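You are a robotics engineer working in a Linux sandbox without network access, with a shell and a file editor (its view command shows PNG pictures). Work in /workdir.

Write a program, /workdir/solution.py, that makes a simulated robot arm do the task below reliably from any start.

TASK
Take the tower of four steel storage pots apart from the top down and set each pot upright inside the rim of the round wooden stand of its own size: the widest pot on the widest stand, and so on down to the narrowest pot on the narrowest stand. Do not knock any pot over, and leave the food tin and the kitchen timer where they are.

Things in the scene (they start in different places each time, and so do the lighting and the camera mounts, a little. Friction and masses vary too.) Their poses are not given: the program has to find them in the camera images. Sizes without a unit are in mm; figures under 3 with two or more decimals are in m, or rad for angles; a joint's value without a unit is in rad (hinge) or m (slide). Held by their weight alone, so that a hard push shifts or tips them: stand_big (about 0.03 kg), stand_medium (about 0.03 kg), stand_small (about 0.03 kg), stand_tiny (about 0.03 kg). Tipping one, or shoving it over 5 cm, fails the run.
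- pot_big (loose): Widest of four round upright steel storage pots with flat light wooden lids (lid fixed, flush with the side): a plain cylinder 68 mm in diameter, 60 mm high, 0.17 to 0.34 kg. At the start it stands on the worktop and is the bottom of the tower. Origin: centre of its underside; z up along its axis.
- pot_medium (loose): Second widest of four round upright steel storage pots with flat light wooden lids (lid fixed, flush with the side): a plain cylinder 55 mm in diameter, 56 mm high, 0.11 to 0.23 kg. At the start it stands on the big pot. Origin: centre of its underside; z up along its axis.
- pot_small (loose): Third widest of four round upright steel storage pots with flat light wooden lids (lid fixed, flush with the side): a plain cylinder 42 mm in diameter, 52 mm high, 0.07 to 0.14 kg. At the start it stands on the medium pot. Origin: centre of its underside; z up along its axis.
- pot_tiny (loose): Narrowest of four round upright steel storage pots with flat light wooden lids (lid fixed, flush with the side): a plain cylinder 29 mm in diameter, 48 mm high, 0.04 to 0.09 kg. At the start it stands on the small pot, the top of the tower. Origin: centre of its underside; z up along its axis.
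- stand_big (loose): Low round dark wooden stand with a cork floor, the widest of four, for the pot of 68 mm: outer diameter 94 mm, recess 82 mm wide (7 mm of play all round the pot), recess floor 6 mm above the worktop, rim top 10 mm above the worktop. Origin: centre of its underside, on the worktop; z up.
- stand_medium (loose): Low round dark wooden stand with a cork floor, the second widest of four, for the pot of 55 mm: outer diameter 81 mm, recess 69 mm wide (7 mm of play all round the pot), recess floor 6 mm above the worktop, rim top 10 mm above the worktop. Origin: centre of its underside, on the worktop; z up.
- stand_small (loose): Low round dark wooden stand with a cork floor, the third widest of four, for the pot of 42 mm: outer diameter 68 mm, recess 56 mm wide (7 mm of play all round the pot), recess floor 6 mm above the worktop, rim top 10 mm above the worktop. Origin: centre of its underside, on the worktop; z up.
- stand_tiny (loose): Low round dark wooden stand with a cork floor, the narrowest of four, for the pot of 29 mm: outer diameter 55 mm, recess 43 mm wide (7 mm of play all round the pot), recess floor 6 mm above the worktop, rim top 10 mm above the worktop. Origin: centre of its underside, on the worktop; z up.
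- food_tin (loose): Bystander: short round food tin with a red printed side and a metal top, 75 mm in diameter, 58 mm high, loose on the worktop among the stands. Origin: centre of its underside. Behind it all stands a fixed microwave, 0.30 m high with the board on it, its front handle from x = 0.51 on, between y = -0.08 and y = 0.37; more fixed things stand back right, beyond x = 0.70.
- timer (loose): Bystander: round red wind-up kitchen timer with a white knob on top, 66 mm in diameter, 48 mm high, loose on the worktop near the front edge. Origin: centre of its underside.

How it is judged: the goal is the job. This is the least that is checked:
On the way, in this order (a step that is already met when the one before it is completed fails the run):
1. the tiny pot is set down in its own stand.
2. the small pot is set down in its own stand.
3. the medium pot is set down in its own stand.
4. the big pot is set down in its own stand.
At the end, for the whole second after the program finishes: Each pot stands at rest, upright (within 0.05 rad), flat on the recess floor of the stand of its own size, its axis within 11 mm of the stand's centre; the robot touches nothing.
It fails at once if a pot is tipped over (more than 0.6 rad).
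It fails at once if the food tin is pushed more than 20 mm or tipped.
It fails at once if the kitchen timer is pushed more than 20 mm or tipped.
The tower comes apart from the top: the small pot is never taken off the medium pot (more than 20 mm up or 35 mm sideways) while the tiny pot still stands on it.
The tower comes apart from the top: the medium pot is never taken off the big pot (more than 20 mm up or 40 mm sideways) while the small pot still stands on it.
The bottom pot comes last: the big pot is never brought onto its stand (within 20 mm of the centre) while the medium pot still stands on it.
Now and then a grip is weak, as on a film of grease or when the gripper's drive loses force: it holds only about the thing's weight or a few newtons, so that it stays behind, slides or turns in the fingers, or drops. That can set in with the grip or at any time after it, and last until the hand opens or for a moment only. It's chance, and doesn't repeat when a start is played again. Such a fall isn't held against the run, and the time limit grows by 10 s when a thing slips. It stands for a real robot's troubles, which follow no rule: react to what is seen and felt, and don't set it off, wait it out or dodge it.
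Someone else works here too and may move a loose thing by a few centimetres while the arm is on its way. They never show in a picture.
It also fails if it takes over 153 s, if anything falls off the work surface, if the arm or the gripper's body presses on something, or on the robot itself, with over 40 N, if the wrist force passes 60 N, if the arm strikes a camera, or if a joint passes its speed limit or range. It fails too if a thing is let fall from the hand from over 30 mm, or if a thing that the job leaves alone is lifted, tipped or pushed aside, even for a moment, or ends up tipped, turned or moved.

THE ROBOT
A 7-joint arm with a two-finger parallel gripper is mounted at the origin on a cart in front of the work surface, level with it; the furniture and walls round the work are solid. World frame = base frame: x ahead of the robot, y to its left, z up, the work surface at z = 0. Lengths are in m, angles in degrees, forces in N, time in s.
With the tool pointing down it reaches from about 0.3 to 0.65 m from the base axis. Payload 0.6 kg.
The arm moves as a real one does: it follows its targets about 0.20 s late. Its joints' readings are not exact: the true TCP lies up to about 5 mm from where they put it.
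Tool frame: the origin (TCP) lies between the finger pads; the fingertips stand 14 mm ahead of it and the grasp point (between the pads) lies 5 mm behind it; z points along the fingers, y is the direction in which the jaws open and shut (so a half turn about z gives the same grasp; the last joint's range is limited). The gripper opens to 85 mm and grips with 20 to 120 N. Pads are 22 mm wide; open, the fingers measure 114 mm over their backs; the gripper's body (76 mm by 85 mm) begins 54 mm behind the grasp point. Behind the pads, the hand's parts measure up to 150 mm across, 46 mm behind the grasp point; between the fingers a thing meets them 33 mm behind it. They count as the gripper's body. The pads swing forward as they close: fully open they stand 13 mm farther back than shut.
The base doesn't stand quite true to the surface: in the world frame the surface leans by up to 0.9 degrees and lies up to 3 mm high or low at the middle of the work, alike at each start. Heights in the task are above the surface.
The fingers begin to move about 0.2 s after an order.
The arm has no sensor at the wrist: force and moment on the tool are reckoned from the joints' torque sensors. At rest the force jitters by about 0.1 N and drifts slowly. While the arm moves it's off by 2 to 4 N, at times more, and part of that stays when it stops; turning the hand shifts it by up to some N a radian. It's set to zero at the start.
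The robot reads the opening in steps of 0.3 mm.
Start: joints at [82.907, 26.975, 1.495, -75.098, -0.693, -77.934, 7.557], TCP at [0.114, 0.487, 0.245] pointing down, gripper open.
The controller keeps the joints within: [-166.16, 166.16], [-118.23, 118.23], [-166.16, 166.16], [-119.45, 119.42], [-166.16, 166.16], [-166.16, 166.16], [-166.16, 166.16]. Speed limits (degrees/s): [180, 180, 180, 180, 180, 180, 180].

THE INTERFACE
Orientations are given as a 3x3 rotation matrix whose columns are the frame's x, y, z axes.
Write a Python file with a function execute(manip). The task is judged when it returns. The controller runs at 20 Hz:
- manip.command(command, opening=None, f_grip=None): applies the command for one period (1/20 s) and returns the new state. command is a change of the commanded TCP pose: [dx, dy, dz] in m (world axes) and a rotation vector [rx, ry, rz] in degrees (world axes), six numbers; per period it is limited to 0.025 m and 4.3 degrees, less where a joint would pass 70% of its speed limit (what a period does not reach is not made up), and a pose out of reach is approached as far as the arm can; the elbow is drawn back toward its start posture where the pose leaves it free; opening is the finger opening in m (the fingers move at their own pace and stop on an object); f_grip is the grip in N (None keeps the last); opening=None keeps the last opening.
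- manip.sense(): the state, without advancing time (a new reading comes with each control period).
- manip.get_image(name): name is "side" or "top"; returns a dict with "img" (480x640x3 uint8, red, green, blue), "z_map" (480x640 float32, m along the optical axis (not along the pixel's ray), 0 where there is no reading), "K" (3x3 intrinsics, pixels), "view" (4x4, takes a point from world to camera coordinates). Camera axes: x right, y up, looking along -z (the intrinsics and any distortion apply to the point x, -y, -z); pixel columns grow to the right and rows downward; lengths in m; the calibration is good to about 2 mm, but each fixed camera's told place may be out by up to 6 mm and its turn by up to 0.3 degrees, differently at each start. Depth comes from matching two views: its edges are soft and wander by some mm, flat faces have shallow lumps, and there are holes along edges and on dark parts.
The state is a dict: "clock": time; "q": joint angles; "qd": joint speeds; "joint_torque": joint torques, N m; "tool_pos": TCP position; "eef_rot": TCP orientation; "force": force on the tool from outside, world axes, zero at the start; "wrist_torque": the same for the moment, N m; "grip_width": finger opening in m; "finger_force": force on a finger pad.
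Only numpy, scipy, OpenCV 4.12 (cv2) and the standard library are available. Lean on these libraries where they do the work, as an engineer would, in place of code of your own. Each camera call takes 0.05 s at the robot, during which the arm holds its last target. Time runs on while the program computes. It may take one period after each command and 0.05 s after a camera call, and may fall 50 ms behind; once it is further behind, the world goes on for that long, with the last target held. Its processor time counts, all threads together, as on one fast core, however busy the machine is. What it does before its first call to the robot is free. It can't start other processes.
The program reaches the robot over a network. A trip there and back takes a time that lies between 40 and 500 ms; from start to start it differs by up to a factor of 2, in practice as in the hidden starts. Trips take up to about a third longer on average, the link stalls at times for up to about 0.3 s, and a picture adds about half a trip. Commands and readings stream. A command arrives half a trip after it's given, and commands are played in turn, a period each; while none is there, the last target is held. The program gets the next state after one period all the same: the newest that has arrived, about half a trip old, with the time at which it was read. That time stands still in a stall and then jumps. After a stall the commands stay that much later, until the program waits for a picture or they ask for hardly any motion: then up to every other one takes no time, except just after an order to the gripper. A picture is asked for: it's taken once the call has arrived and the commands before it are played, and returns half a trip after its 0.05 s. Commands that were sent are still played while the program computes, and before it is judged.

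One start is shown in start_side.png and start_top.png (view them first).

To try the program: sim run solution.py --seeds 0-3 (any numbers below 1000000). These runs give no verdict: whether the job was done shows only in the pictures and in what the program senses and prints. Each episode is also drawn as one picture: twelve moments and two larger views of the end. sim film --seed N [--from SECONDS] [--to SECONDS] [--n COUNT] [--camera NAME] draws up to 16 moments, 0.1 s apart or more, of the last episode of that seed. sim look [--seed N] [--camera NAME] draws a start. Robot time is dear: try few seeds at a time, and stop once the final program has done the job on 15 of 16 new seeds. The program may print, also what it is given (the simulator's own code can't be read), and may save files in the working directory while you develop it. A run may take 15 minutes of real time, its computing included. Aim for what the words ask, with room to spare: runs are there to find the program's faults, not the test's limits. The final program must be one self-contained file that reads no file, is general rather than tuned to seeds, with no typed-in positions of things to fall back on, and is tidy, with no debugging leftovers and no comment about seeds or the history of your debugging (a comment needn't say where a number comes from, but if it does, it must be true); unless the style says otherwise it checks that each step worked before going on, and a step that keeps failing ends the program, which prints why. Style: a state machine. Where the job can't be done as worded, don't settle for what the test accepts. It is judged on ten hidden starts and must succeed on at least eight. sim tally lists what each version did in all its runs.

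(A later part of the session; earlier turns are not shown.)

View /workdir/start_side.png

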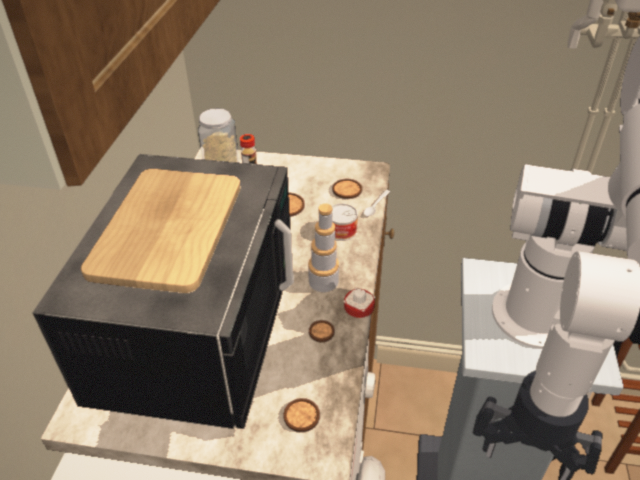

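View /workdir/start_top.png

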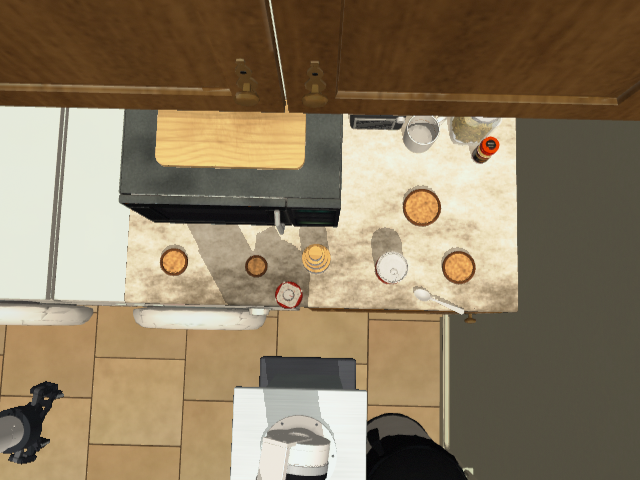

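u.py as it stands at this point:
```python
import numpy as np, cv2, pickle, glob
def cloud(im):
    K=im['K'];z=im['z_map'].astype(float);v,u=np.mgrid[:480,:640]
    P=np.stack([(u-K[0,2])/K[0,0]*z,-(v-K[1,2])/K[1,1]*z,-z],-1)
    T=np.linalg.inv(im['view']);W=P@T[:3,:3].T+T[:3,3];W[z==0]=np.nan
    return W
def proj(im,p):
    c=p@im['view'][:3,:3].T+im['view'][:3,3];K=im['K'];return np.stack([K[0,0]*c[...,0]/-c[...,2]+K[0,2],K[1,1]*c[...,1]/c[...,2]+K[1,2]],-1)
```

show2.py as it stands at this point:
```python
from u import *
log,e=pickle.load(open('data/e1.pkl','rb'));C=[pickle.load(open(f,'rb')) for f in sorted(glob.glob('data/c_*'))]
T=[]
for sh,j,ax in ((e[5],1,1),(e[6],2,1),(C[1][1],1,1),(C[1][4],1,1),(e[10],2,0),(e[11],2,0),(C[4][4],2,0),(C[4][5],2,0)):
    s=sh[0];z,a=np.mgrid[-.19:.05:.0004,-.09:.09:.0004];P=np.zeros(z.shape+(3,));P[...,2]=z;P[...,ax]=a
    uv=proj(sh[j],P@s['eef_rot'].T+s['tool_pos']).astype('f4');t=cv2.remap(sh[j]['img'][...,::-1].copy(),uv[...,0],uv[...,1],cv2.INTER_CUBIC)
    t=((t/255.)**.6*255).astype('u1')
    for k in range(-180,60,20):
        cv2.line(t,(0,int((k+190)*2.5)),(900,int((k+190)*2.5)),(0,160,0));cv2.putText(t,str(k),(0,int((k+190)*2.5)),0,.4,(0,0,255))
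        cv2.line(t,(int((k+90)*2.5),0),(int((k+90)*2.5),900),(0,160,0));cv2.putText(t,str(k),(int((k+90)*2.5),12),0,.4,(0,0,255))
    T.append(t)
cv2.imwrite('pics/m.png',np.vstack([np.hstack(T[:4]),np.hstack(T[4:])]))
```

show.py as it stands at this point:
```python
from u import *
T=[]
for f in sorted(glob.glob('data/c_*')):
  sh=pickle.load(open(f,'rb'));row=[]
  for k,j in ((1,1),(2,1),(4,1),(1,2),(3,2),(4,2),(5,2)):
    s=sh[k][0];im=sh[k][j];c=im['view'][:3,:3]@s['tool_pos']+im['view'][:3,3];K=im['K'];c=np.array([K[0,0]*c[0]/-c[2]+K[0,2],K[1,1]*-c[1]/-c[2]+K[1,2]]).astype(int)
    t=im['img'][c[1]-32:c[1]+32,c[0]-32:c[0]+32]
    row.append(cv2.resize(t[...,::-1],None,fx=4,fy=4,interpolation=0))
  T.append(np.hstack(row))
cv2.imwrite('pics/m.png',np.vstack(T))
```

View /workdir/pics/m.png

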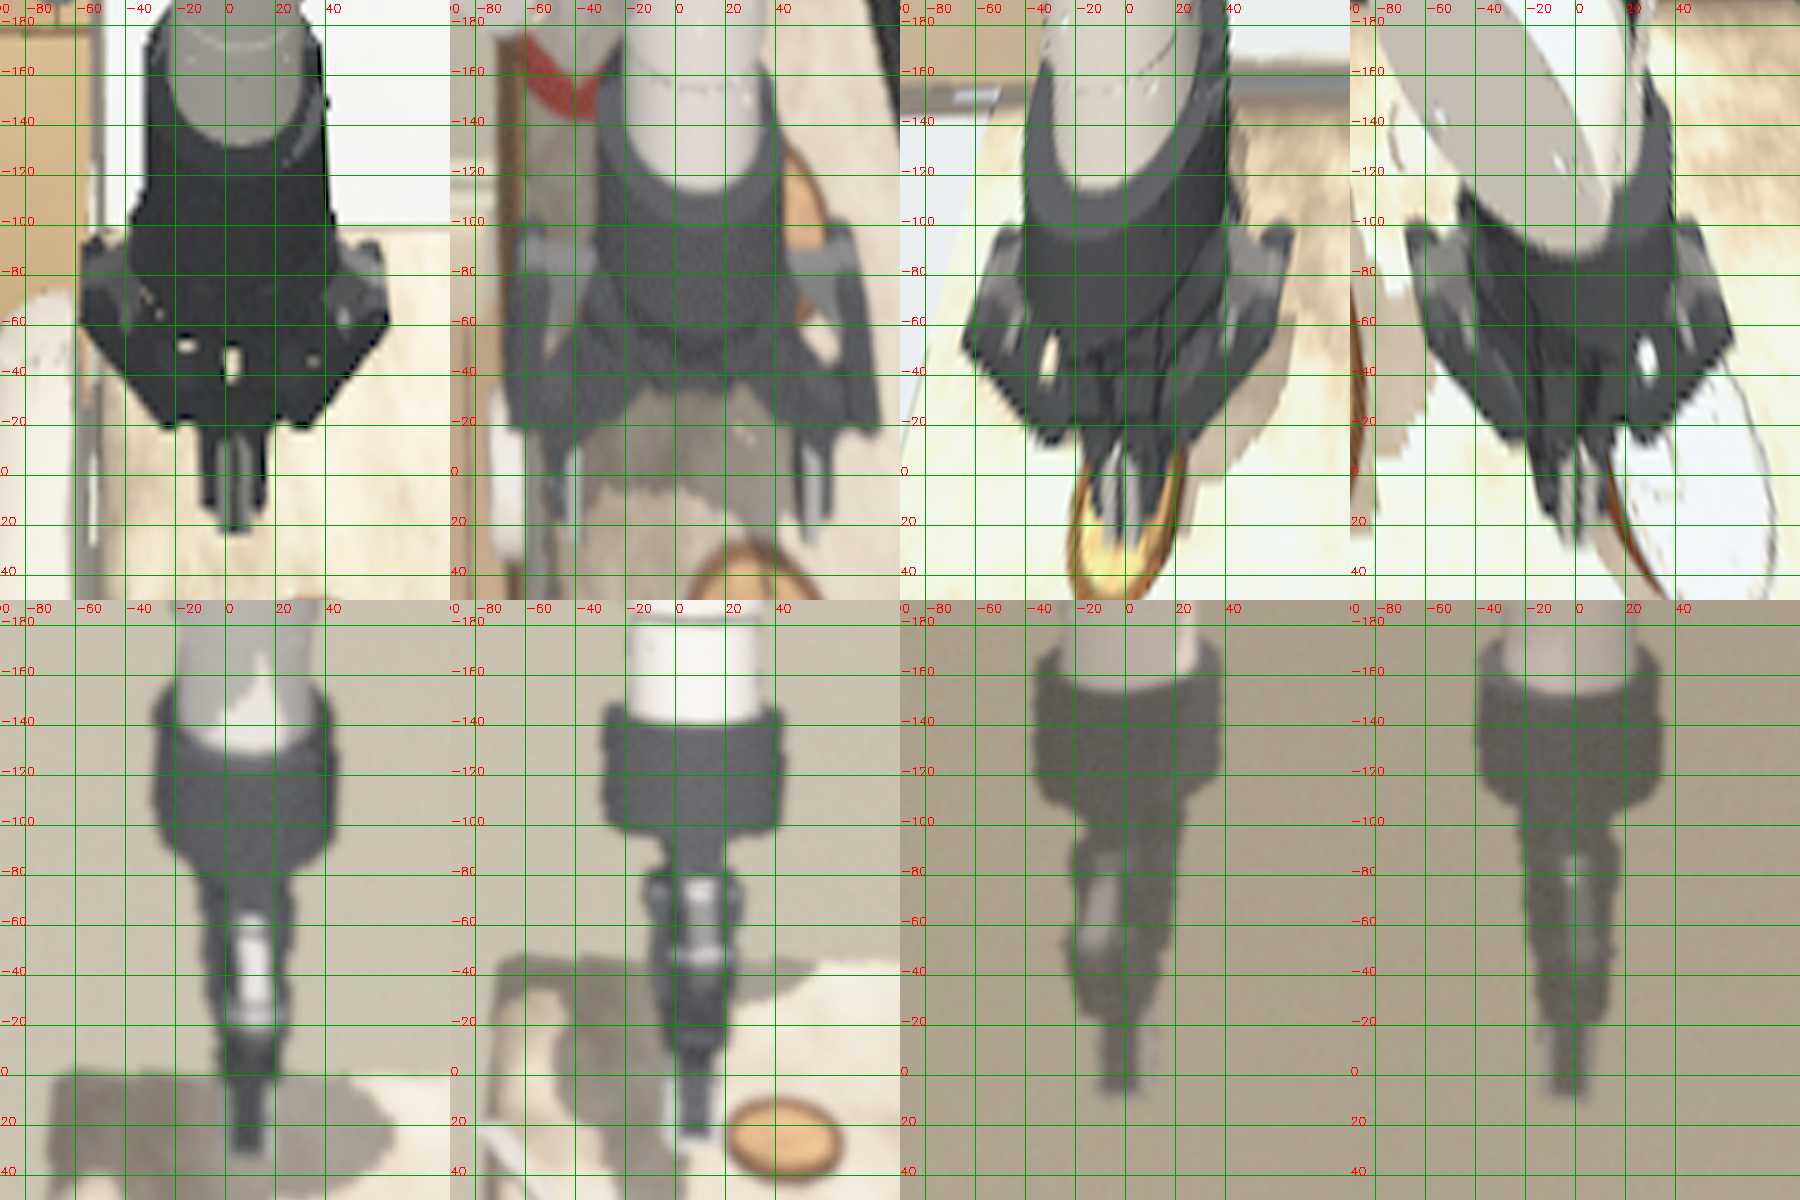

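```bash
cd /workdir; cat > fitg.py <<'E'
from u import *
from scipy.optimize import minimize
import sys
cv2.setNumThreads(1)
log,e=pickle.load(open('data/e1.pkl','rb'));C=[pickle.load(open(f,'rb')) for f in sorted(glob.glob('data/c_*'))]
V=[(e[k],j) for k,j in ((3,1),(4,1),(5,1),(11,1),(3,2),(10,2),(11,2))]+[(c[k],j) for c in C for k,j in ((1,1),(2,1),(4,1),(1,2),(3,2),(4,2),(5,2))]
def edges(f):
    f=cv2.GaussianBlur(f,(0,0),.6);g=np.dstack([cv2.Sobel(f,cv2.CV_32F,1,0,scale=1/8),cv2.Sobel(f,cv2.CV_32F,0,1,scale=1/8)])
    m=cv2.dilate(np.hypot(g[...,0],g[...,1]),np.ones((5,5)));return g/(cv2.blur(m,(3,3))+.05)[...,None]
G=[edges(np.sqrt(s[j]['img'].astype('f4').mean(2))/4) for s,j in V]
def prism(hx,yz): return np.array([(s*hx,y,z) for s in (1,-1) for y,z in yz])
def parts(p):
    L=[prism(p[0],[(0,p[1]),(p[2],p[1]),(p[3],-40),(0,-40)]),prism(11,[(0,14),(6.5,14),(6.5,-23),(0,-23)]),
       prism(p[4],[(0,p[5]),(p[6],p[5]),(p[7],p[8]),(p[9],p[10]),(0,p[10])]),
       prism(p[11],[(0,p[12]),(p[13],p[12]),(p[13],-110),(0,-110)])]
    L+=[q*[1,-1,1] for q in L];a=np.linspace(0,2*np.pi,24)
    L.append(np.vstack([np.c_[p[14]*np.cos(a),p[14]*np.sin(a),0*a+z] for z in (p[15],p[16])]))
    return [q/1000 for q in L]
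def match(p,i,draw=False):
    sh,j=V[i];s=sh[0];im=sh[j];U=[proj(im,q@s['eef_rot'].T+s['tool_pos']) for q in parts(p)];A=np.vstack(U)
    lo=np.floor(A.min(0)).astype(int)-4;sz=np.ceil(A.max(0)).astype(int)+5-lo
    M=np.full((sz[1]*4,sz[0]*4),255,'u1')
    for q in U: cv2.fillConvexPoly(M,cv2.convexHull(np.round(((q-lo+.5)*4-.5)*16).astype('i4')),0,cv2.LINE_8,4)
    m=cv2.GaussianBlur(cv2.resize(M,tuple(sz),interpolation=cv2.INTER_AREA).astype('f4')/255,(0,0),.5)
    T=np.dstack([cv2.Sobel(m,cv2.CV_32F,1,0),cv2.Sobel(m,cv2.CV_32F,0,1)]);r=14
    S=cv2.matchTemplate(G[i][lo[1]-r:lo[1]+sz[1]+r,lo[0]-r:lo[0]+sz[0]+r],T,cv2.TM_CCORR)
    y,x=np.unravel_index(S[1:-1,1:-1].argmax(),(2*r-1,2*r-1));y+=1;x+=1
    f=lambda a,b,c:(a-c)/(2*(a-2*b+c))
    dx,dy=f(*S[y,x-1:x+2]),f(*S[y-1:y+2,x]);d=np.array([x-r+dx,y-r+dy])
    v=S[y,x]-.25*(S[y,x-1]-S[y,x+1])*dx-.25*(S[y-1,x]-S[y+1,x])*dy
    n=np.hypot(T[...,0],T[...,1]).sum()
    if draw:
        c=cv2.resize(im['img'][...,::-1],None,fx=3,fy=3,interpolation=cv2.INTER_CUBIC);cs,_=cv2.findContours(255-M,cv2.RETR_LIST,cv2.CHAIN_APPROX_NONE)
        for k in cs: cv2.polylines(c,[np.round((((k[:,0]+.5)/4+lo+d)*3-.5)).astype('i4')],True,(0,255,0))
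        c0=((A.min(0)+A.max(0))*1.5).astype(int);return d,v/n,c[c0[1]-130:c0[1]+130,c0[0]-130:c0[0]+130]
    return d,v/n,n
p0=np.array([7,11,12,14,13.5,-28,33,62,-70,60,-100,19,-45,20,37.5,-105,-148.])
if __name__=='__main__':
  r=minimize(lambda p:-np.mean([match(p,i)[1] for i in range(len(V))])+1e-4*np.sum((p-p0)**2),p0,method='Powell',options=dict(maxfev=1200,xtol=.1,ftol=1e-3))
  p=r.x;print(np.round(p,1).tolist(),r.fun)
  T=[]
  for i in range(len(V)):
    d,v,t=match(p,i,True);T.append(t);sh,j=V[i];z=-(sh[j]['view']@np.r_[sh[0]['tool_pos'],1])[2]
    print(np.round(d*z/.6,1),round(v,2),end='\n' if i%7==6 else ' | ')
  cv2.imwrite('pics/m.png',np.vstack([np.hstack(T[i:i+7]) for i in range(0,42,7)]))
E
time python3 fitg.py
```

View /workdir/pics/m.png

```text
[7.3, 14.4, 12.9, 14.7, 11.1, -26.7, 32.0, 62.0, -66.7, 52.9, -95.2, 16.8, -44.8, 19.2, 37.0, -108.1, -150.9] -0.4394452425988314
[-4.1 -4. ] 0.52 | [-7.1 -4.2] 0.57 | [-5.1 -3.9] 0.49 | [ 1.4 -4.4] 0.34 | [-6.1  4. ] 0.43 | [-8.8  4.2] 0.52 | [-7.7  5.2] 0.46
[-0.8  7.5] 0.39 | [-5.6  4. ] 0.49 | [-3.8  8.9] 0.31 | [ 5.1 -1.4] 0.46 | [-0.7 -1.7] 0.48 | [2.2 0.7] 0.49 | [-2.5 -0.4] 0.53
[0.4 3.8] 0.4 | [-4.  -0.2] 0.44 | [-1.8  4.1] 0.33 | [ 6.6 -4.3] 0.47 | [ 0.9 -5.5] 0.48 | [ 3.7 -3.2] 0.47 | [-0.3 -4.2] 0.51
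[1.5 4. ] 0.37 | [-3.7  0.9] 0.47 | [1.6 1.2] 0.33 | [ 4.3 -0.8] 0.51 | [ 0.6 -3.2] 0.52 | [ 5.4 -1.5] 0.51 | [ 0.8 -3.8] 0.52
[0.5 4.3] 0.38 | [-4.3  1.1] 0.44 | [-1.   1.1] 0.31 | [ 4.5 -1.7] 0.47 | [-0.8 -3.3] 0.46 | [ 1.9 -2.7] 0.46 | [-2.2 -4.3] 0.51
[1.6 3.7] 0.37 | [-2.3 -0. ] 0.48 | [1.9 3.2] 0.33 | [  8.9 -10.9] 0.49 | [  3.8 -12.4] 0.47 | [  7.8 -11.1] 0.51 | [  3.8 -13.6] 0.53
[-3.  -3.9] 0.4 | [-7.  -8.4] 0.51 | [-3.5 -4.4] 0.29 | [1.4 6.3] 0.48 | [-4.4  5.6] 0.49 | [-2.5  8.9] 0.47 | [-6.6  7.2] 0.5

real	0m45.008s
user	0m44.957s
sys	0m0.503s
```

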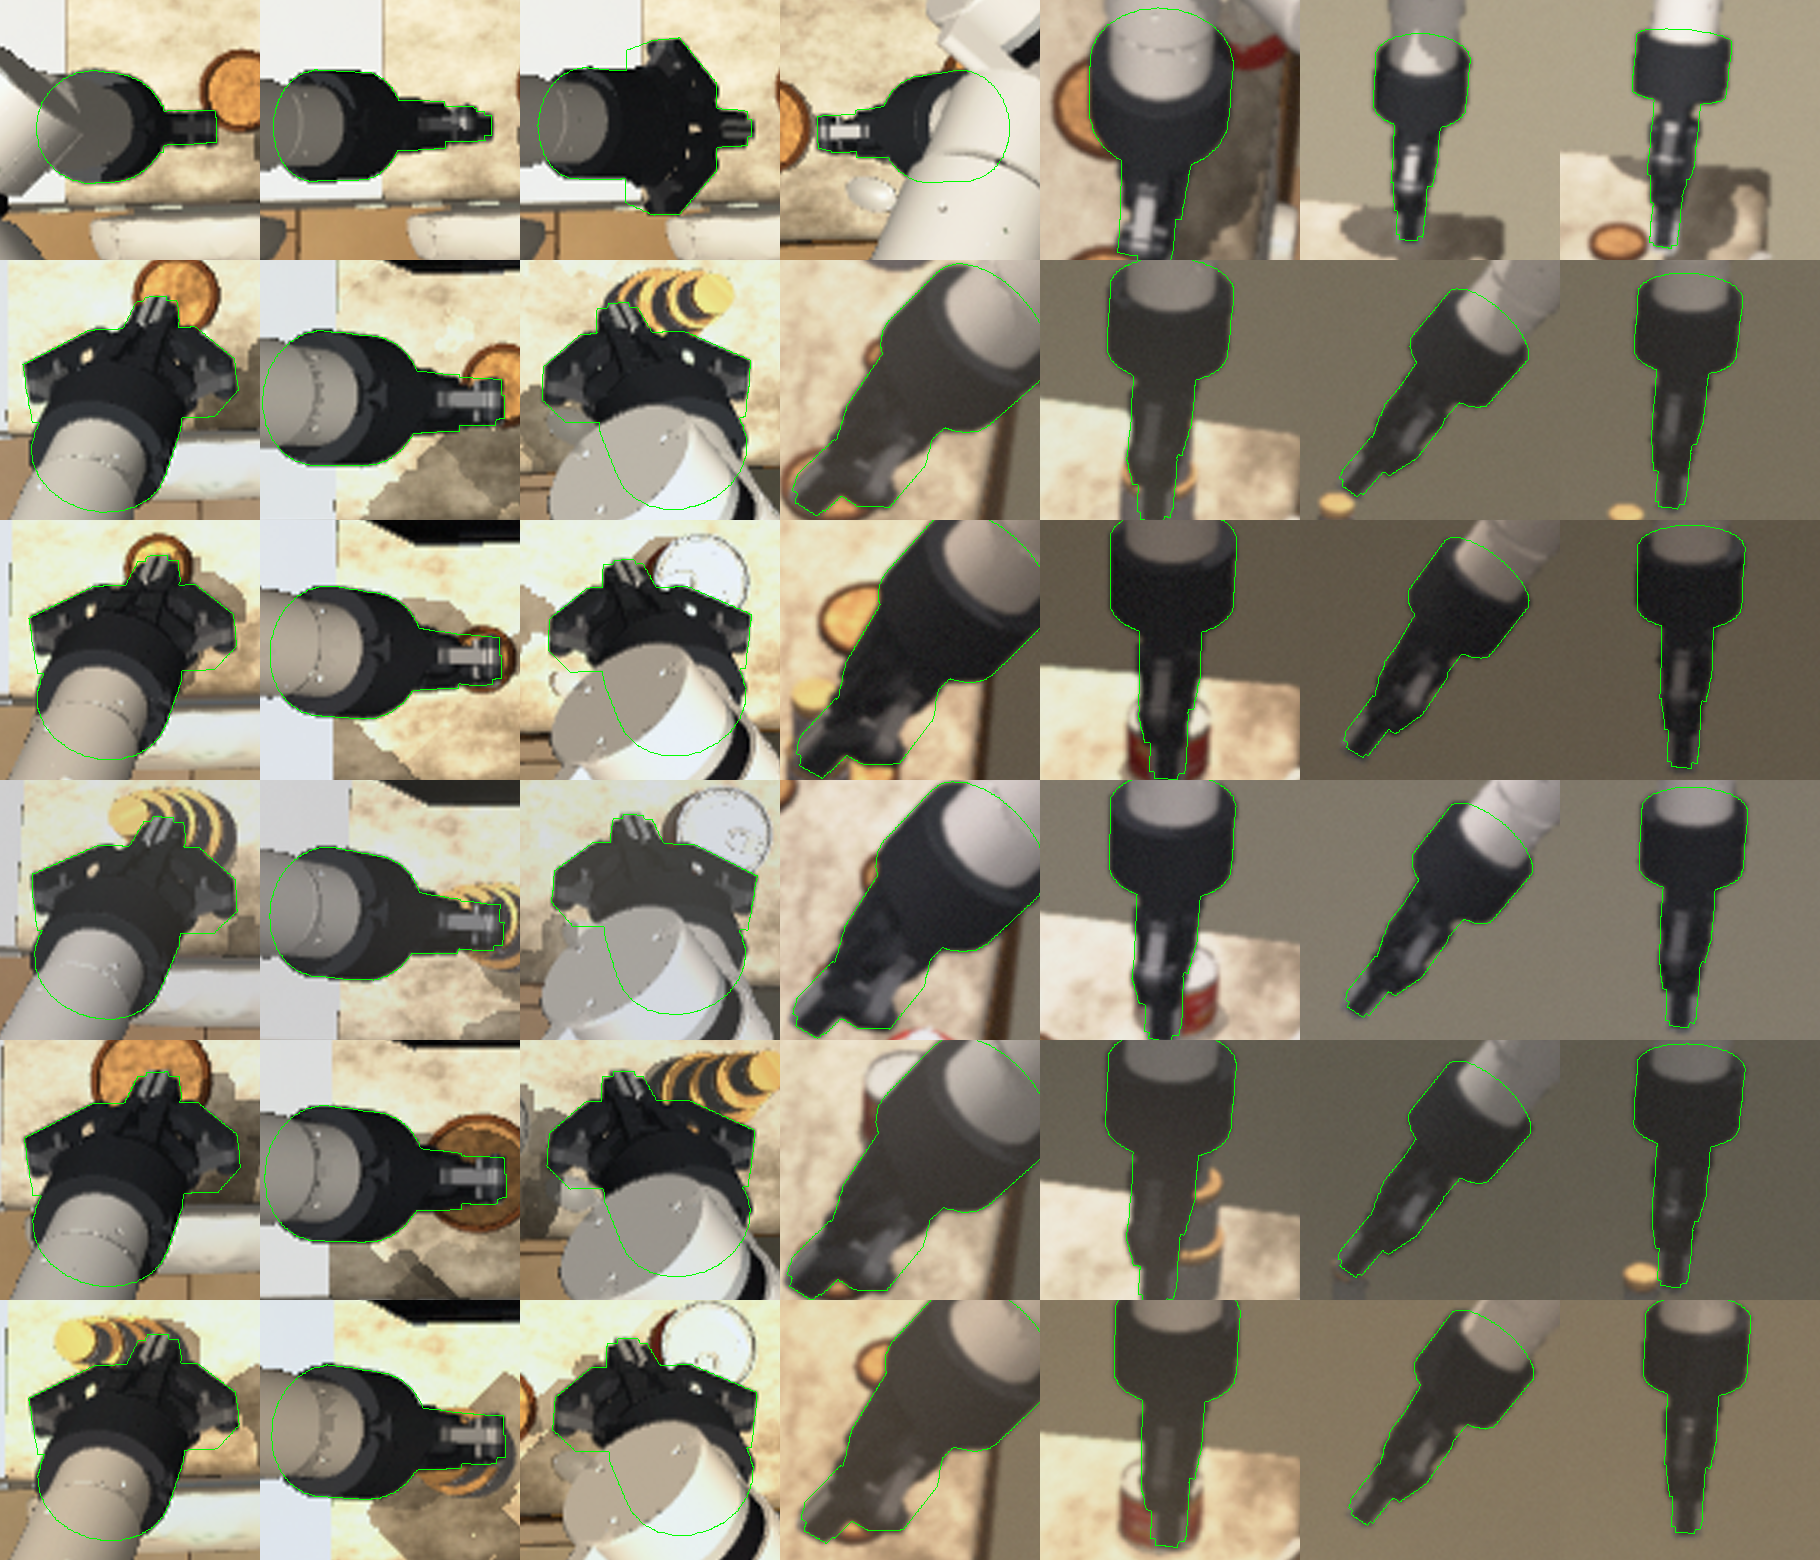

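```bash
cd /workdir; cat > solution.py <<'E'
"""Take a tower of four pots apart and set each pot in the stand of its own size.

Things are located by matching their known outlines to the colour edges of both cameras; depth
only proposes heights, tells what is hidden and maps the obstacles. The cameras are first aligned
with the arm by looking at the gripper. The job itself is the state machine in class Job.
Units: m, N, s, degrees.
"""
from collections import namedtuple
from functools import cached_property

import cv2
import numpy as np
from scipy.ndimage import gaussian_filter1d
from scipy.optimize import least_squares
from scipy.spatial.transform import Rotation

# ---- Things ----
Size = namedtuple("Size", "name radius height")
SIZES = (Size("tiny", 0.0145, 0.048), Size("small", 0.021, 0.052),
         Size("medium", 0.0275, 0.056), Size("big", 0.034, 0.060))
LID_THICKNESS = 0.008
RECESS_PLAY, RIM_WIDTH = 0.007, 0.006
FLOOR_HEIGHT, RIM_HEIGHT = 0.006, 0.010
TIN_HEIGHT = 0.058

# ---- Room ----
WORKTOP_X, WORKTOP_Y = (0.36, 0.70), (-0.48, 0.43)
MICROWAVE_FRONT, MICROWAVE_SIDE = 0.51, -0.08

UP = np.array([0.0, 0.0, 1.0])


# ======================================== Perception ========================================

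def edge_field(image):
    """Gradient scaled by the local contrast: about 1 long on any clear edge, lit or in shade."""
    image = cv2.GaussianBlur(image, (0, 0), 0.6)
    gx, gy = (cv2.Sobel(image, cv2.CV_32F, *order, scale=1 / 8) for order in ((1, 0), (0, 1)))
    contrast = cv2.blur(cv2.dilate(cv2.magnitude(gx, gy), np.ones((3, 3))), (3, 3))
    return np.dstack([gx, gy]) / (contrast + 0.04)[..., None]


def sample(image, pixels):
    return cv2.remap(image, pixels.astype(np.float32), None, cv2.INTER_LINEAR)


class Camera:
    """Pinhole camera whose told pose can be corrected by a small turn and shift."""

    def __init__(self, frame):
        self.K, self.told_view = frame["K"], frame["view"]
        self.correct(np.zeros(6))

    def correct(self, correction):
        told = self.told_view[:3, :3]
        self.axes = Rotation.from_rotvec(correction[:3]).as_matrix() @ told
        self.position = correction[3:] - told.T @ self.told_view[:3, 3]

    def depth(self, points):
        return (self.position - points) @ self.axes[2]

    def project(self, points):
        local = (points - self.position) @ self.axes.T * (1, -1, -1)
        return local[..., :2] / local[..., 2:] * np.diag(self.K)[:2] + self.K[:2, 2]

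    def unproject(self, pixels, depth):
        rays = (pixels - self.K[:2, 2]) / np.diag(self.K)[:2]
        local = np.concatenate([rays, np.ones_like(rays[..., :1])], -1) * depth[..., None]
        return local * (1, -1, -1) @ self.axes + self.position

    def at_height(self, pixel, z):
        ray = self.unproject(np.asarray(pixel), np.array(1.0)) - self.position
        return self.position + ray * (z - self.position[2]) / ray[2]


class Picture:
    def __init__(self, camera, frame):
        self.camera = camera
        self.rgb = frame["img"].astype(np.float32)
        self.z_map = frame["z_map"]

    @cached_property
    def warmth(self):
        """High on wood and cork, near zero on steel, little changed by shadows."""
        return np.log((self.rgb[..., 0] + 40) / (self.rgb[..., 2] + 40))

    @cached_property
    def edges(self):
        return {"light": edge_field(np.sqrt(self.rgb[..., 1]) / 4),
                "warmth": edge_field(self.warmth * 2)}

    @cached_property
    def cloud(self):
        rows, columns = np.indices(self.z_map.shape)
        depth = np.where(self.z_map > 0, self.z_map, np.nan)
        return self.camera.unproject(np.dstack([columns, rows]), depth)

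    def sees(self, points):
        """Which of the points have nothing in front of them."""
        column, row = np.round(self.camera.project(points)).astype(int).T
        depth = self.z_map[row.clip(0, self.z_map.shape[0] - 1),
                           column.clip(0, self.z_map.shape[1] - 1)]
        return depth > self.camera.depth(points) - 0.04


# An outline is a list of (edge kind, polyline) about a thing's origin, given the compass bearing
# of the camera. The lighter or warmer side lies to the left of each polyline.

def arc(radius, z, start, sweep):
    angles = start + np.linspace(0, sweep, 1 + round(abs(sweep) / np.pi * 18))
    return np.column_stack([radius * np.cos(angles), radius * np.sin(angles), 0 * angles + z])


def stand_outline(size, bearing):
    inner = size.radius + RECESS_PLAY
    outer = inner + RIM_WIDTH
    left, right = bearing - np.pi / 2, bearing + np.pi / 2
    return [("light", arc(inner, RIM_HEIGHT, left, np.pi)),
            ("light", arc(inner, FLOOR_HEIGHT, right, np.pi)),
            ("warmth", arc(outer, 0.0, left, np.pi)),
            ("warmth", arc(outer, RIM_HEIGHT, right, np.pi))]


def pot_outline(size, bearing):
    left, right = bearing - np.pi / 2, bearing + np.pi / 2
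    seam = arc(size.radius, size.height - LID_THICKNESS, left, np.pi)
    foot = arc(size.radius, 0.0, right, -np.pi)
    return [("warmth", arc(size.radius, size.height, right, np.pi)),
            ("warmth", seam), ("warmth", foot),
            ("warmth", np.linspace(seam[-1], foot[0], 8)),
            ("warmth", np.linspace(foot[-1], seam[0], 8))]


def outline_response(picture, outline, size, origin, offsets):
    """Per segment of the outline: its middle, its length in pixels and, for each offset of the
    thing, how well it lies on an edge (-1 to 1)."""
    camera = picture.camera
    toward = camera.position - origin
    shifts = camera.project(origin + offsets) - camera.project(origin)
    middles, lengths, responses = [], [], []
    for kind, line in outline(size, np.arctan2(toward[1], toward[0])):
        pixels = camera.project(origin + line)
        step = np.diff(pixels, axis=0)
        length = np.linalg.norm(step, axis=1)
        normal = (step[:, ::-1] * (1, -1) / (length[:, None] + 1e-9)).astype(np.float32)
        field = sample(picture.edges[kind], pixels[:-1] + step / 2 + shifts[:, None])
        middles.append(origin + (line[1:] + line[:-1]) / 2)
        lengths.append(length)
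        responses.append(field[..., 0] * normal[:, 0] + field[..., 1] * normal[:, 1])
    return np.vstack(middles), np.hstack(lengths), np.hstack(responses)


Match = namedtuple("Match", "position score quality seen")


def match_outline(pictures, outline, size, guess, reach):
    """Slide an outline horizontally to where it fits the pictures best.

    score is the mean response of the whole outline, quality that of its unhidden part,
    and seen the share that is unhidden, summed over the pictures."""
    position = np.array(guess, float)
    for span, step in ((reach, 0.0015), (0.0015, 0.00025)):
        ticks = np.arange(-span, span + step / 2, step)
        offsets = np.stack(np.meshgrid(ticks, ticks, [0.0]), -1).reshape(-1, 3)
        parts = [outline_response(p, outline, size, position, offsets) for p in pictures]
        best = np.argmax(sum(response @ length for _, length, response in parts))
        position = position + offsets[best]
    visible = np.hstack([p.sees(part[0] + offsets[best]) for p, part in zip(pictures, parts)])
    length = np.hstack([part[1] for part in parts])
    response = np.hstack([part[2][best] for part in parts])
    return Match(position, response @ length / length.sum(),
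                 response @ (length * visible) / (length @ visible + 1e-9),
                 len(pictures) * length @ visible / length.sum())
E
cat > t1.py <<'E'
from u import *
from solution import *
import solution as S, time
D=[(d['top'][0],d['side'][0]) for d in (pickle.load(open(f,'rb')) for f in sorted(glob.glob('data/g_*')))]+[pickle.load(open(f,'rb'))[0][1:] for f in sorted(glob.glob('data/c_*'))]
rows=[]
for t,s in D:
    T=Picture(Camera(t),t);P=Picture(Camera(s),s);t0=time.time()
    W=T.cloud;area=(W[...,0]>.36)&(W[...,0]<.7)&(W[...,1]>-.48)&(W[...,1]<.43)&((W[...,0]<.51)|(W[...,1]<-.09))&(W[...,2]>-.03)
    base=np.median(T.warmth[area]);m=(T.warmth>base+.25)&area
    n,lab,st,cen=cv2.connectedComponentsWithStats(cv2.morphologyEx(m.astype('u1'),cv2.MORPH_CLOSE,np.ones((5,5))))
    cen=cen[1:][st[1:,4]>40];print('base',round(base,2),st[1:,4])
    vis=t['img'][...,::-1].copy();vis[m]=(255,0,0);rows.append(vis[170:330,120:520])
    for z in SIZES:
        ms=sorted([match_outline([T],stand_outline,z,T.camera.at_height(c,0),.015) for c in cen],key=lambda m:-m.score)
        b=match_outline([P],stand_outline,z,ms[0].position,.03)
        print(' ',z.name,np.round(ms[0].position[:2],3),np.round([ms[0].score,ms[0].quality,ms[0].seen,ms[1].score],2),np.round((b.position-ms[0].position)[:2]*1e3,1),np.round(b[1:],2))
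    h=np.where(area&(W[...,2]<.25),W[...,2],0);c=np.unravel_index(cv2.blur(h,(5,5)).argmax(),h.shape)[::-1];g=T.camera.at_height(np.array(c),.216);zz=.216
    for z in SIZES:
        zz-=z.height;g[2]=zz;a=match_outline([T],pot_outline,z,g,.02);b=match_outline([P],pot_outline,z,g,.03)
        print('  pot',z.name,np.round(a.position[:2],4),np.round(a[1:],2),np.round((b.position-a.position)[:2]*1e3,1),np.round(b[1:],2))
    print(time.time()-t0)
cv2.imwrite('pics/m.png',cv2.resize(np.hstack([np.vstack(rows[:5]),np.vstack(rows[5:])]),None,fx=2,fy=2))
E
python3 t1.py
```

View /workdir/pics/m.png

```text
base 0.37 [1600   15 1115  364  243  819  572  108]
  tiny [ 0.461 -0.369] [0.74 0.74 1.   0.43] [ 3.  17.2] [0.57 0.57 1.  ]
  small [0.439 0.292] [0.74 0.74 1.   0.66] [ 0.8 12. ] [0.61 0.61 0.99]
  medium [ 0.443 -0.201] [0.77 0.77 1.   0.41] [ 4.7 15.5] [0.36 0.66 0.42]
  big [0.458 0.142] [0.77 0.77 1.   0.19] [ 1.  13.3] [0.63 0.63 0.99]
  pot tiny [ 0.4462 -0.0277] [0.25 0.31 0.77] [ 0.5 14.5] [0.54 0.55 0.44]
  pot small [ 0.4565 -0.0285] [0.25 0.21 0.62] [-9.7 13.3] [0.44 0.57 0.44]
  pot medium [ 0.448  -0.0295] [0.26 0.38 0.59] [ 1.2 12.3] [0.35 0.55 0.5 ]
  pot big [ 0.4485 -0.0312] [0.37 0.39 0.69] [ 2.5 11.5] [0.46 0.55 0.79]
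0.11655187606811523
base 0.34 [   1 2034  370  842  590 1149  618   31   93]
  tiny [ 0.586 -0.266] [0.72 0.72 1.   0.41] [ 3.5 -5.7] [0.23 0.58 0.28]
  small [ 0.447 -0.053] [0.75 0.75 1.   0.46] [ 3.5 -7.5] [0.33 0.62 0.56]
  medium [ 0.462 -0.371] [0.73 0.73 0.99 0.4 ] [ 2.  -9.5] [0.61 0.6  0.98]
  big [ 0.431 -0.189] [0.75 0.75 1.   0.19] [ 2.  -7.2] [0.6 0.6 1. ]
  pot tiny [0.4421 0.1368] [0.53 0.62 0.48] [ 2.7 -6.5] [0.6  0.68 0.4 ]
  pot small [0.4449 0.1355] [0.57 0.61 0.66] [ 2.5 -7.3] [0.4  0.59 0.5 ]
  pot medium [0.4434 0.136 ] [0.57 0.52 0.5 ] [ 2.3 -7.5] [0.43 0.6  0.73]
  pot big [0.4411 0.1338] [0.4  0.36 0.74] [ 2.  -7.3] [0.47 0.53 0.75]
0.10201835632324219
base 0.42 [ 970  146 1078  790   12  554  353   30   28   58   16]
  tiny [0.439 0.121] [0.71 0.71 1.   0.37] [2.3 4.8] [0.38 0.67 0.45]
  small [ 0.438 -0.211] [0.7  0.7  1.   0.36] [-0.2  0. ] [0.61 0.61 1.  ]
  medium [ 0.456 -0.062] [0.72 0.72 1.   0.36] [0.7 2.3] [0.62 0.62 0.98]
  big [ 0.595 -0.269] [0.73 0.73 0.99 0.18] [ 1.5 -1.7] [0.15 0.63 0.38]
  pot tiny [0.4291 0.2841] [0.62 0.67 0.69] [0.8 5. ] [0.52 0.62 0.52]
  pot small [0.4284 0.2826] [0.55 0.63 0.62] [0.8 2.5] [0.31 0.64 0.47]
  pot medium [0.4264 0.2838] [0.54 0.62 0.57] [1.  3.3] [0.48 0.56 0.66]
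  pot big [0.4281 0.2831] [0.43 0.52 0.63] [1.8 4.5] [0.45 0.59 0.69]
0.10109448432922363
base 0.29 [   2   35    3    3    1    1    2    1    2    1    1    9    1    1
    1    1    1    1    1   92    8    1    1    1    1    2    1   12
    1    1    1    1    1    6   36    6    1    1    1    1    1    1
    1    7    1    1    1    1    1    1    1    1    3   38    1    4
    1    1    1    1    1    1   26   13    1    1    1   39    1    1
    1    7    1    1    3    1    1    1  131    2    1    1    1    6
    1    1    1    9    1    1    1    6    1    5    1   10    3    1
    1    1    1    3    1    1    1    1    7   11    1    1    1    3
   31    1   14    2    1    1    9    3    2    1   31    1    1    1
    2    1    1    1    1   68   11    1   63    1   37    1    1    1
    1   10 3035    1    1    3    1    1    1    1    1    1    1    1
    2    1    1   12    5    1   18    3   22    1    3    1    1    1
    1    1    1    1    1    1    1    1    1    2    5    9    1    1
    1    1    1    1    1    1    1    2  436 1156  856  591  380   22
    3  118]
  tiny [0.448 0.29 ] [0.7  0.7  1.   0.39] [-9.5 12.3] [0.56 0.56 1.  ]
  small [ 0.45  -0.386] [0.72 0.72 1.   0.66] [-7.  16.8] [0.54 0.54 1.  ]
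  medium [ 0.455 -0.02 ] [0.75 0.75 1.   0.36] [-8.2 14.3] [0.58 0.58 0.98]
  big [ 0.452 -0.23 ] [0.74 0.74 1.   0.19] [-7.7 15.8] [0.55 0.55 1.  ]
  pot tiny [ 0.6084 -0.2665] [0.63 0.61 0.81] [-9. 17.] [0.54 0.72 0.4 ]
  pot small [ 0.6089 -0.2687] [0.58 0.59 0.85] [-8.5 18. ] [0.29 0.44 0.25]
  pot medium [ 0.6104 -0.27  ] [0.56 0.74 0.5 ] [-7.2 17.5] [0.15 0.46 0.14]
  pot big [ 0.6124 -0.269 ] [0.45 0.51 0.72] [-7.5 12.5] [0.15 0.43 0.25]
0.12218284606933594
base 0.43 [  17  103    1   15   30   45  849 1149  585  372   30   37   25]
  tiny [ 0.432 -0.194] [0.72 0.72 1.   0.37] [6.8 6. ] [0.57 0.57 1.  ]
  small [0.447 0.3  ] [0.72 0.72 1.   0.36] [2.8 6.5] [0.62 0.62 1.  ]
  medium [ 0.454 -0.036] [0.74 0.74 0.99 0.36] [5.3 5.8] [0.6 0.6 1. ]
  big [0.447 0.125] [0.72 0.72 1.   0.21] [4.  6.3] [0.62 0.62 1.  ]
  pot tiny [ 0.458  -0.3461] [0.55 0.56 0.59] [8.  3.5] [0.54 0.51 0.44]
  pot small [ 0.4587 -0.3483] [0.54 0.56 0.8 ] [7.7 3.5] [0.44 0.59 0.44]
  pot medium [ 0.4585 -0.3463] [0.5  0.61 0.72] [7.8 2.8] [0.4  0.54 0.49]
  pot big [ 0.4585 -0.3481] [0.37 0.43 0.6 ] [7.8 2.3] [0.31 0.46 0.74]
0.09097623825073242
base 0.4 [ 357    1  540 1082    1   50  873  361   33   31    1]
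  tiny [0.448 0.311] [0.75 0.75 1.   0.37] [-1.3  6.5] [0.65 0.65 0.99]
  small [ 0.594 -0.269] [0.75 0.75 0.99 0.36] [-31.5 -20.8] [0.19 0.09 0.69]
  medium [ 0.437 -0.018] [0.78 0.78 1.   0.34] [1.8 3.3] [0.3  0.65 0.42]
  big [ 0.437 -0.188] [0.78 0.78 1.   0.2 ] [1.5 4.3] [0.62 0.62 1.  ]
  pot tiny [0.4403 0.1253] [0.49 0.43 0.56] [0.  1.8] [0.55 0.56 0.53]
  pot small [0.4388 0.1248] [0.46 0.44 0.7 ] [-0.5  0.5] [0.41 0.65 0.47]
  pot medium [0.4408 0.1243] [0.5  0.49 0.61] [ 0.3 -0.2] [0.37 0.58 0.7 ]
  pot big [0.4378 0.1243] [0.39 0.42 0.7 ] [0.8 1.8] [0.46 0.56 0.72]
0.09330034255981445
base 0.27 [   2    2    3    1    1    1   13    5    1    1    1    1    1    1
    1    1    1    1    1    5    1    1    1    1    1    1    1    1
    1    1    1    1    1    1    1    1    1    1    1    1    1    3
    1    1    1    1    1    1    1    1    1    1    2    1    1    5
    1    1    1    1    1    1    2    1    1    1    1    1    1    1
    1    4    1    1    1    1    1    1    1    1    1    1    1    1
    3    7    1    1    1    1    1    1    1    1    1   60   11 1182
    1    1    1  828  442  303  667    5    3    3    9  124]
  tiny [ 0.455 -0.059] [0.68 0.68 1.   0.45] [-0.5  9.3] [0.61 0.58 0.88]
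  small [0.463 0.133] [0.68 0.68 0.98 0.63] [2.3 8. ] [0.39 0.67 0.45]
  medium [ 0.428 -0.192] [0.72 0.72 1.   0.47] [-1.5  8.5] [0.62 0.61 0.99]
  big [ 0.59  -0.285] [0.71 0.71 1.   0.17] [-1.5  7.8] [0.33 0.64 0.5 ]
  pot tiny [0.4392 0.2894] [0.6  0.67 0.61] [0.3 7.5] [0.56 0.65 0.46]
  pot small [0.4412 0.2909] [0.58 0.62 0.77] [1.  6.3] [0.36 0.45 0.62]
  pot medium [0.4412 0.2924] [0.56 0.66 0.63] [1.3 6.3] [0.49 0.6  0.73]
  pot big [0.441  0.2909] [0.37 0.46 0.61] [0.8 7.7] [0.45 0.51 0.76]
0.09862995147705078
base 0.28 [   1    1 1769  379  502  599 1215  879   31   60   42]
  tiny [ 0.616 -0.256] [0.71 0.71 1.   0.34] [-29.2 -20.3] [0.17 0.16 0.48]
  small [ 0.46  -0.041] [0.74 0.74 1.   0.35] [-1.7  5.5] [0.59 0.59 0.99]
  medium [0.446 0.146] [0.74 0.74 1.   0.37] [-1.7  7. ] [0.64 0.64 1.  ]
  big [0.444 0.316] [0.73 0.73 1.   0.18] [-1.7  7.7] [0.64 0.64 1.  ]
  pot tiny [ 0.461  -0.3849] [0.59 0.64 0.7 ] [ 0. -1.] [0.53 0.64 0.37]
  pot small [ 0.4593 -0.3842] [0.56 0.7  0.6 ] [-0.5 -0.5] [0.44 0.52 0.67]
  pot medium [ 0.4563 -0.3857] [0.51 0.72 0.68] [-0.5 -0.5] [0.44 0.52 0.62]
  pot big [ 0.4563 -0.3852] [0.43 0.57 0.79] [-1.2 -0.5] [0.38 0.55 0.67]
0.10274744033813477
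base 0.41 [ 350  803   80 1134  371  574  138   30   34   21]
  tiny [ 0.439 -0.043] [0.77 0.77 1.   0.36] [-1.  -7.5] [0.6  0.6  0.98]
  small [ 0.431 -0.225] [0.77 0.77 0.97 0.37] [-1.7 -9.7] [0.65 0.65 1.  ]
  medium [ 0.592 -0.268] [0.77 0.77 0.99 0.33] [  1.5 -13.7] [0.2  0.64 0.15]
  big [0.459 0.123] [0.78 0.78 1.   0.22] [-1.3 -5.5] [0.64 0.68 0.76]
  pot tiny [0.4371 0.3204] [0.59 0.63 0.63] [-0.7 -7. ] [0.33 0.52 0.55]
  pot small [0.4378 0.3209] [0.55 0.64 0.58] [-1.8 -6.7] [0.4  0.51 0.6 ]
  pot medium [0.4348 0.3197] [0.5  0.59 0.75] [-1.  -6.7] [0.48 0.67 0.59]
  pot big [0.4348 0.3202] [0.45 0.61 0.73] [-1.3 -6.7] [0.45 0.54 0.7 ]
0.09374403953552246
base 0.32 [   2    1    1    1    1    1    1 1615  359 1117  570  552  831   93
   19]
  tiny [ 0.602 -0.259] [0.75 0.75 1.   0.37] [-5.8 21. ] [0.25 0.54 0.19]
  small [0.463 0.15 ] [0.75 0.75 1.   0.61] [-7.5 14.8] [0.63 0.63 1.  ]
  medium [ 0.434 -0.193] [0.78 0.78 1.   0.35] [-5. 18.] [0.6 0.6 1. ]
  big [0.457 0.292] [0.76 0.76 0.99 0.2 ] [-8.5 13.5] [0.64 0.64 1.  ]
  pot tiny [ 0.4558 -0.3529] [0.59 0.58 0.64] [-3.5 18.5] [0.54 0.61 0.41]
  pot small [ 0.4591 -0.3552] [0.59 0.67 0.57] [-4.2 18. ] [0.45 0.56 0.57]
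  pot medium [ 0.4586 -0.3554] [0.56 0.65 0.62] [-3.7 16. ] [0.42 0.53 0.67]
  pot big [ 0.4606 -0.3559] [0.45 0.53 0.65] [-5. 16.] [0.33 0.42 0.82]
0.09763455390930176
```

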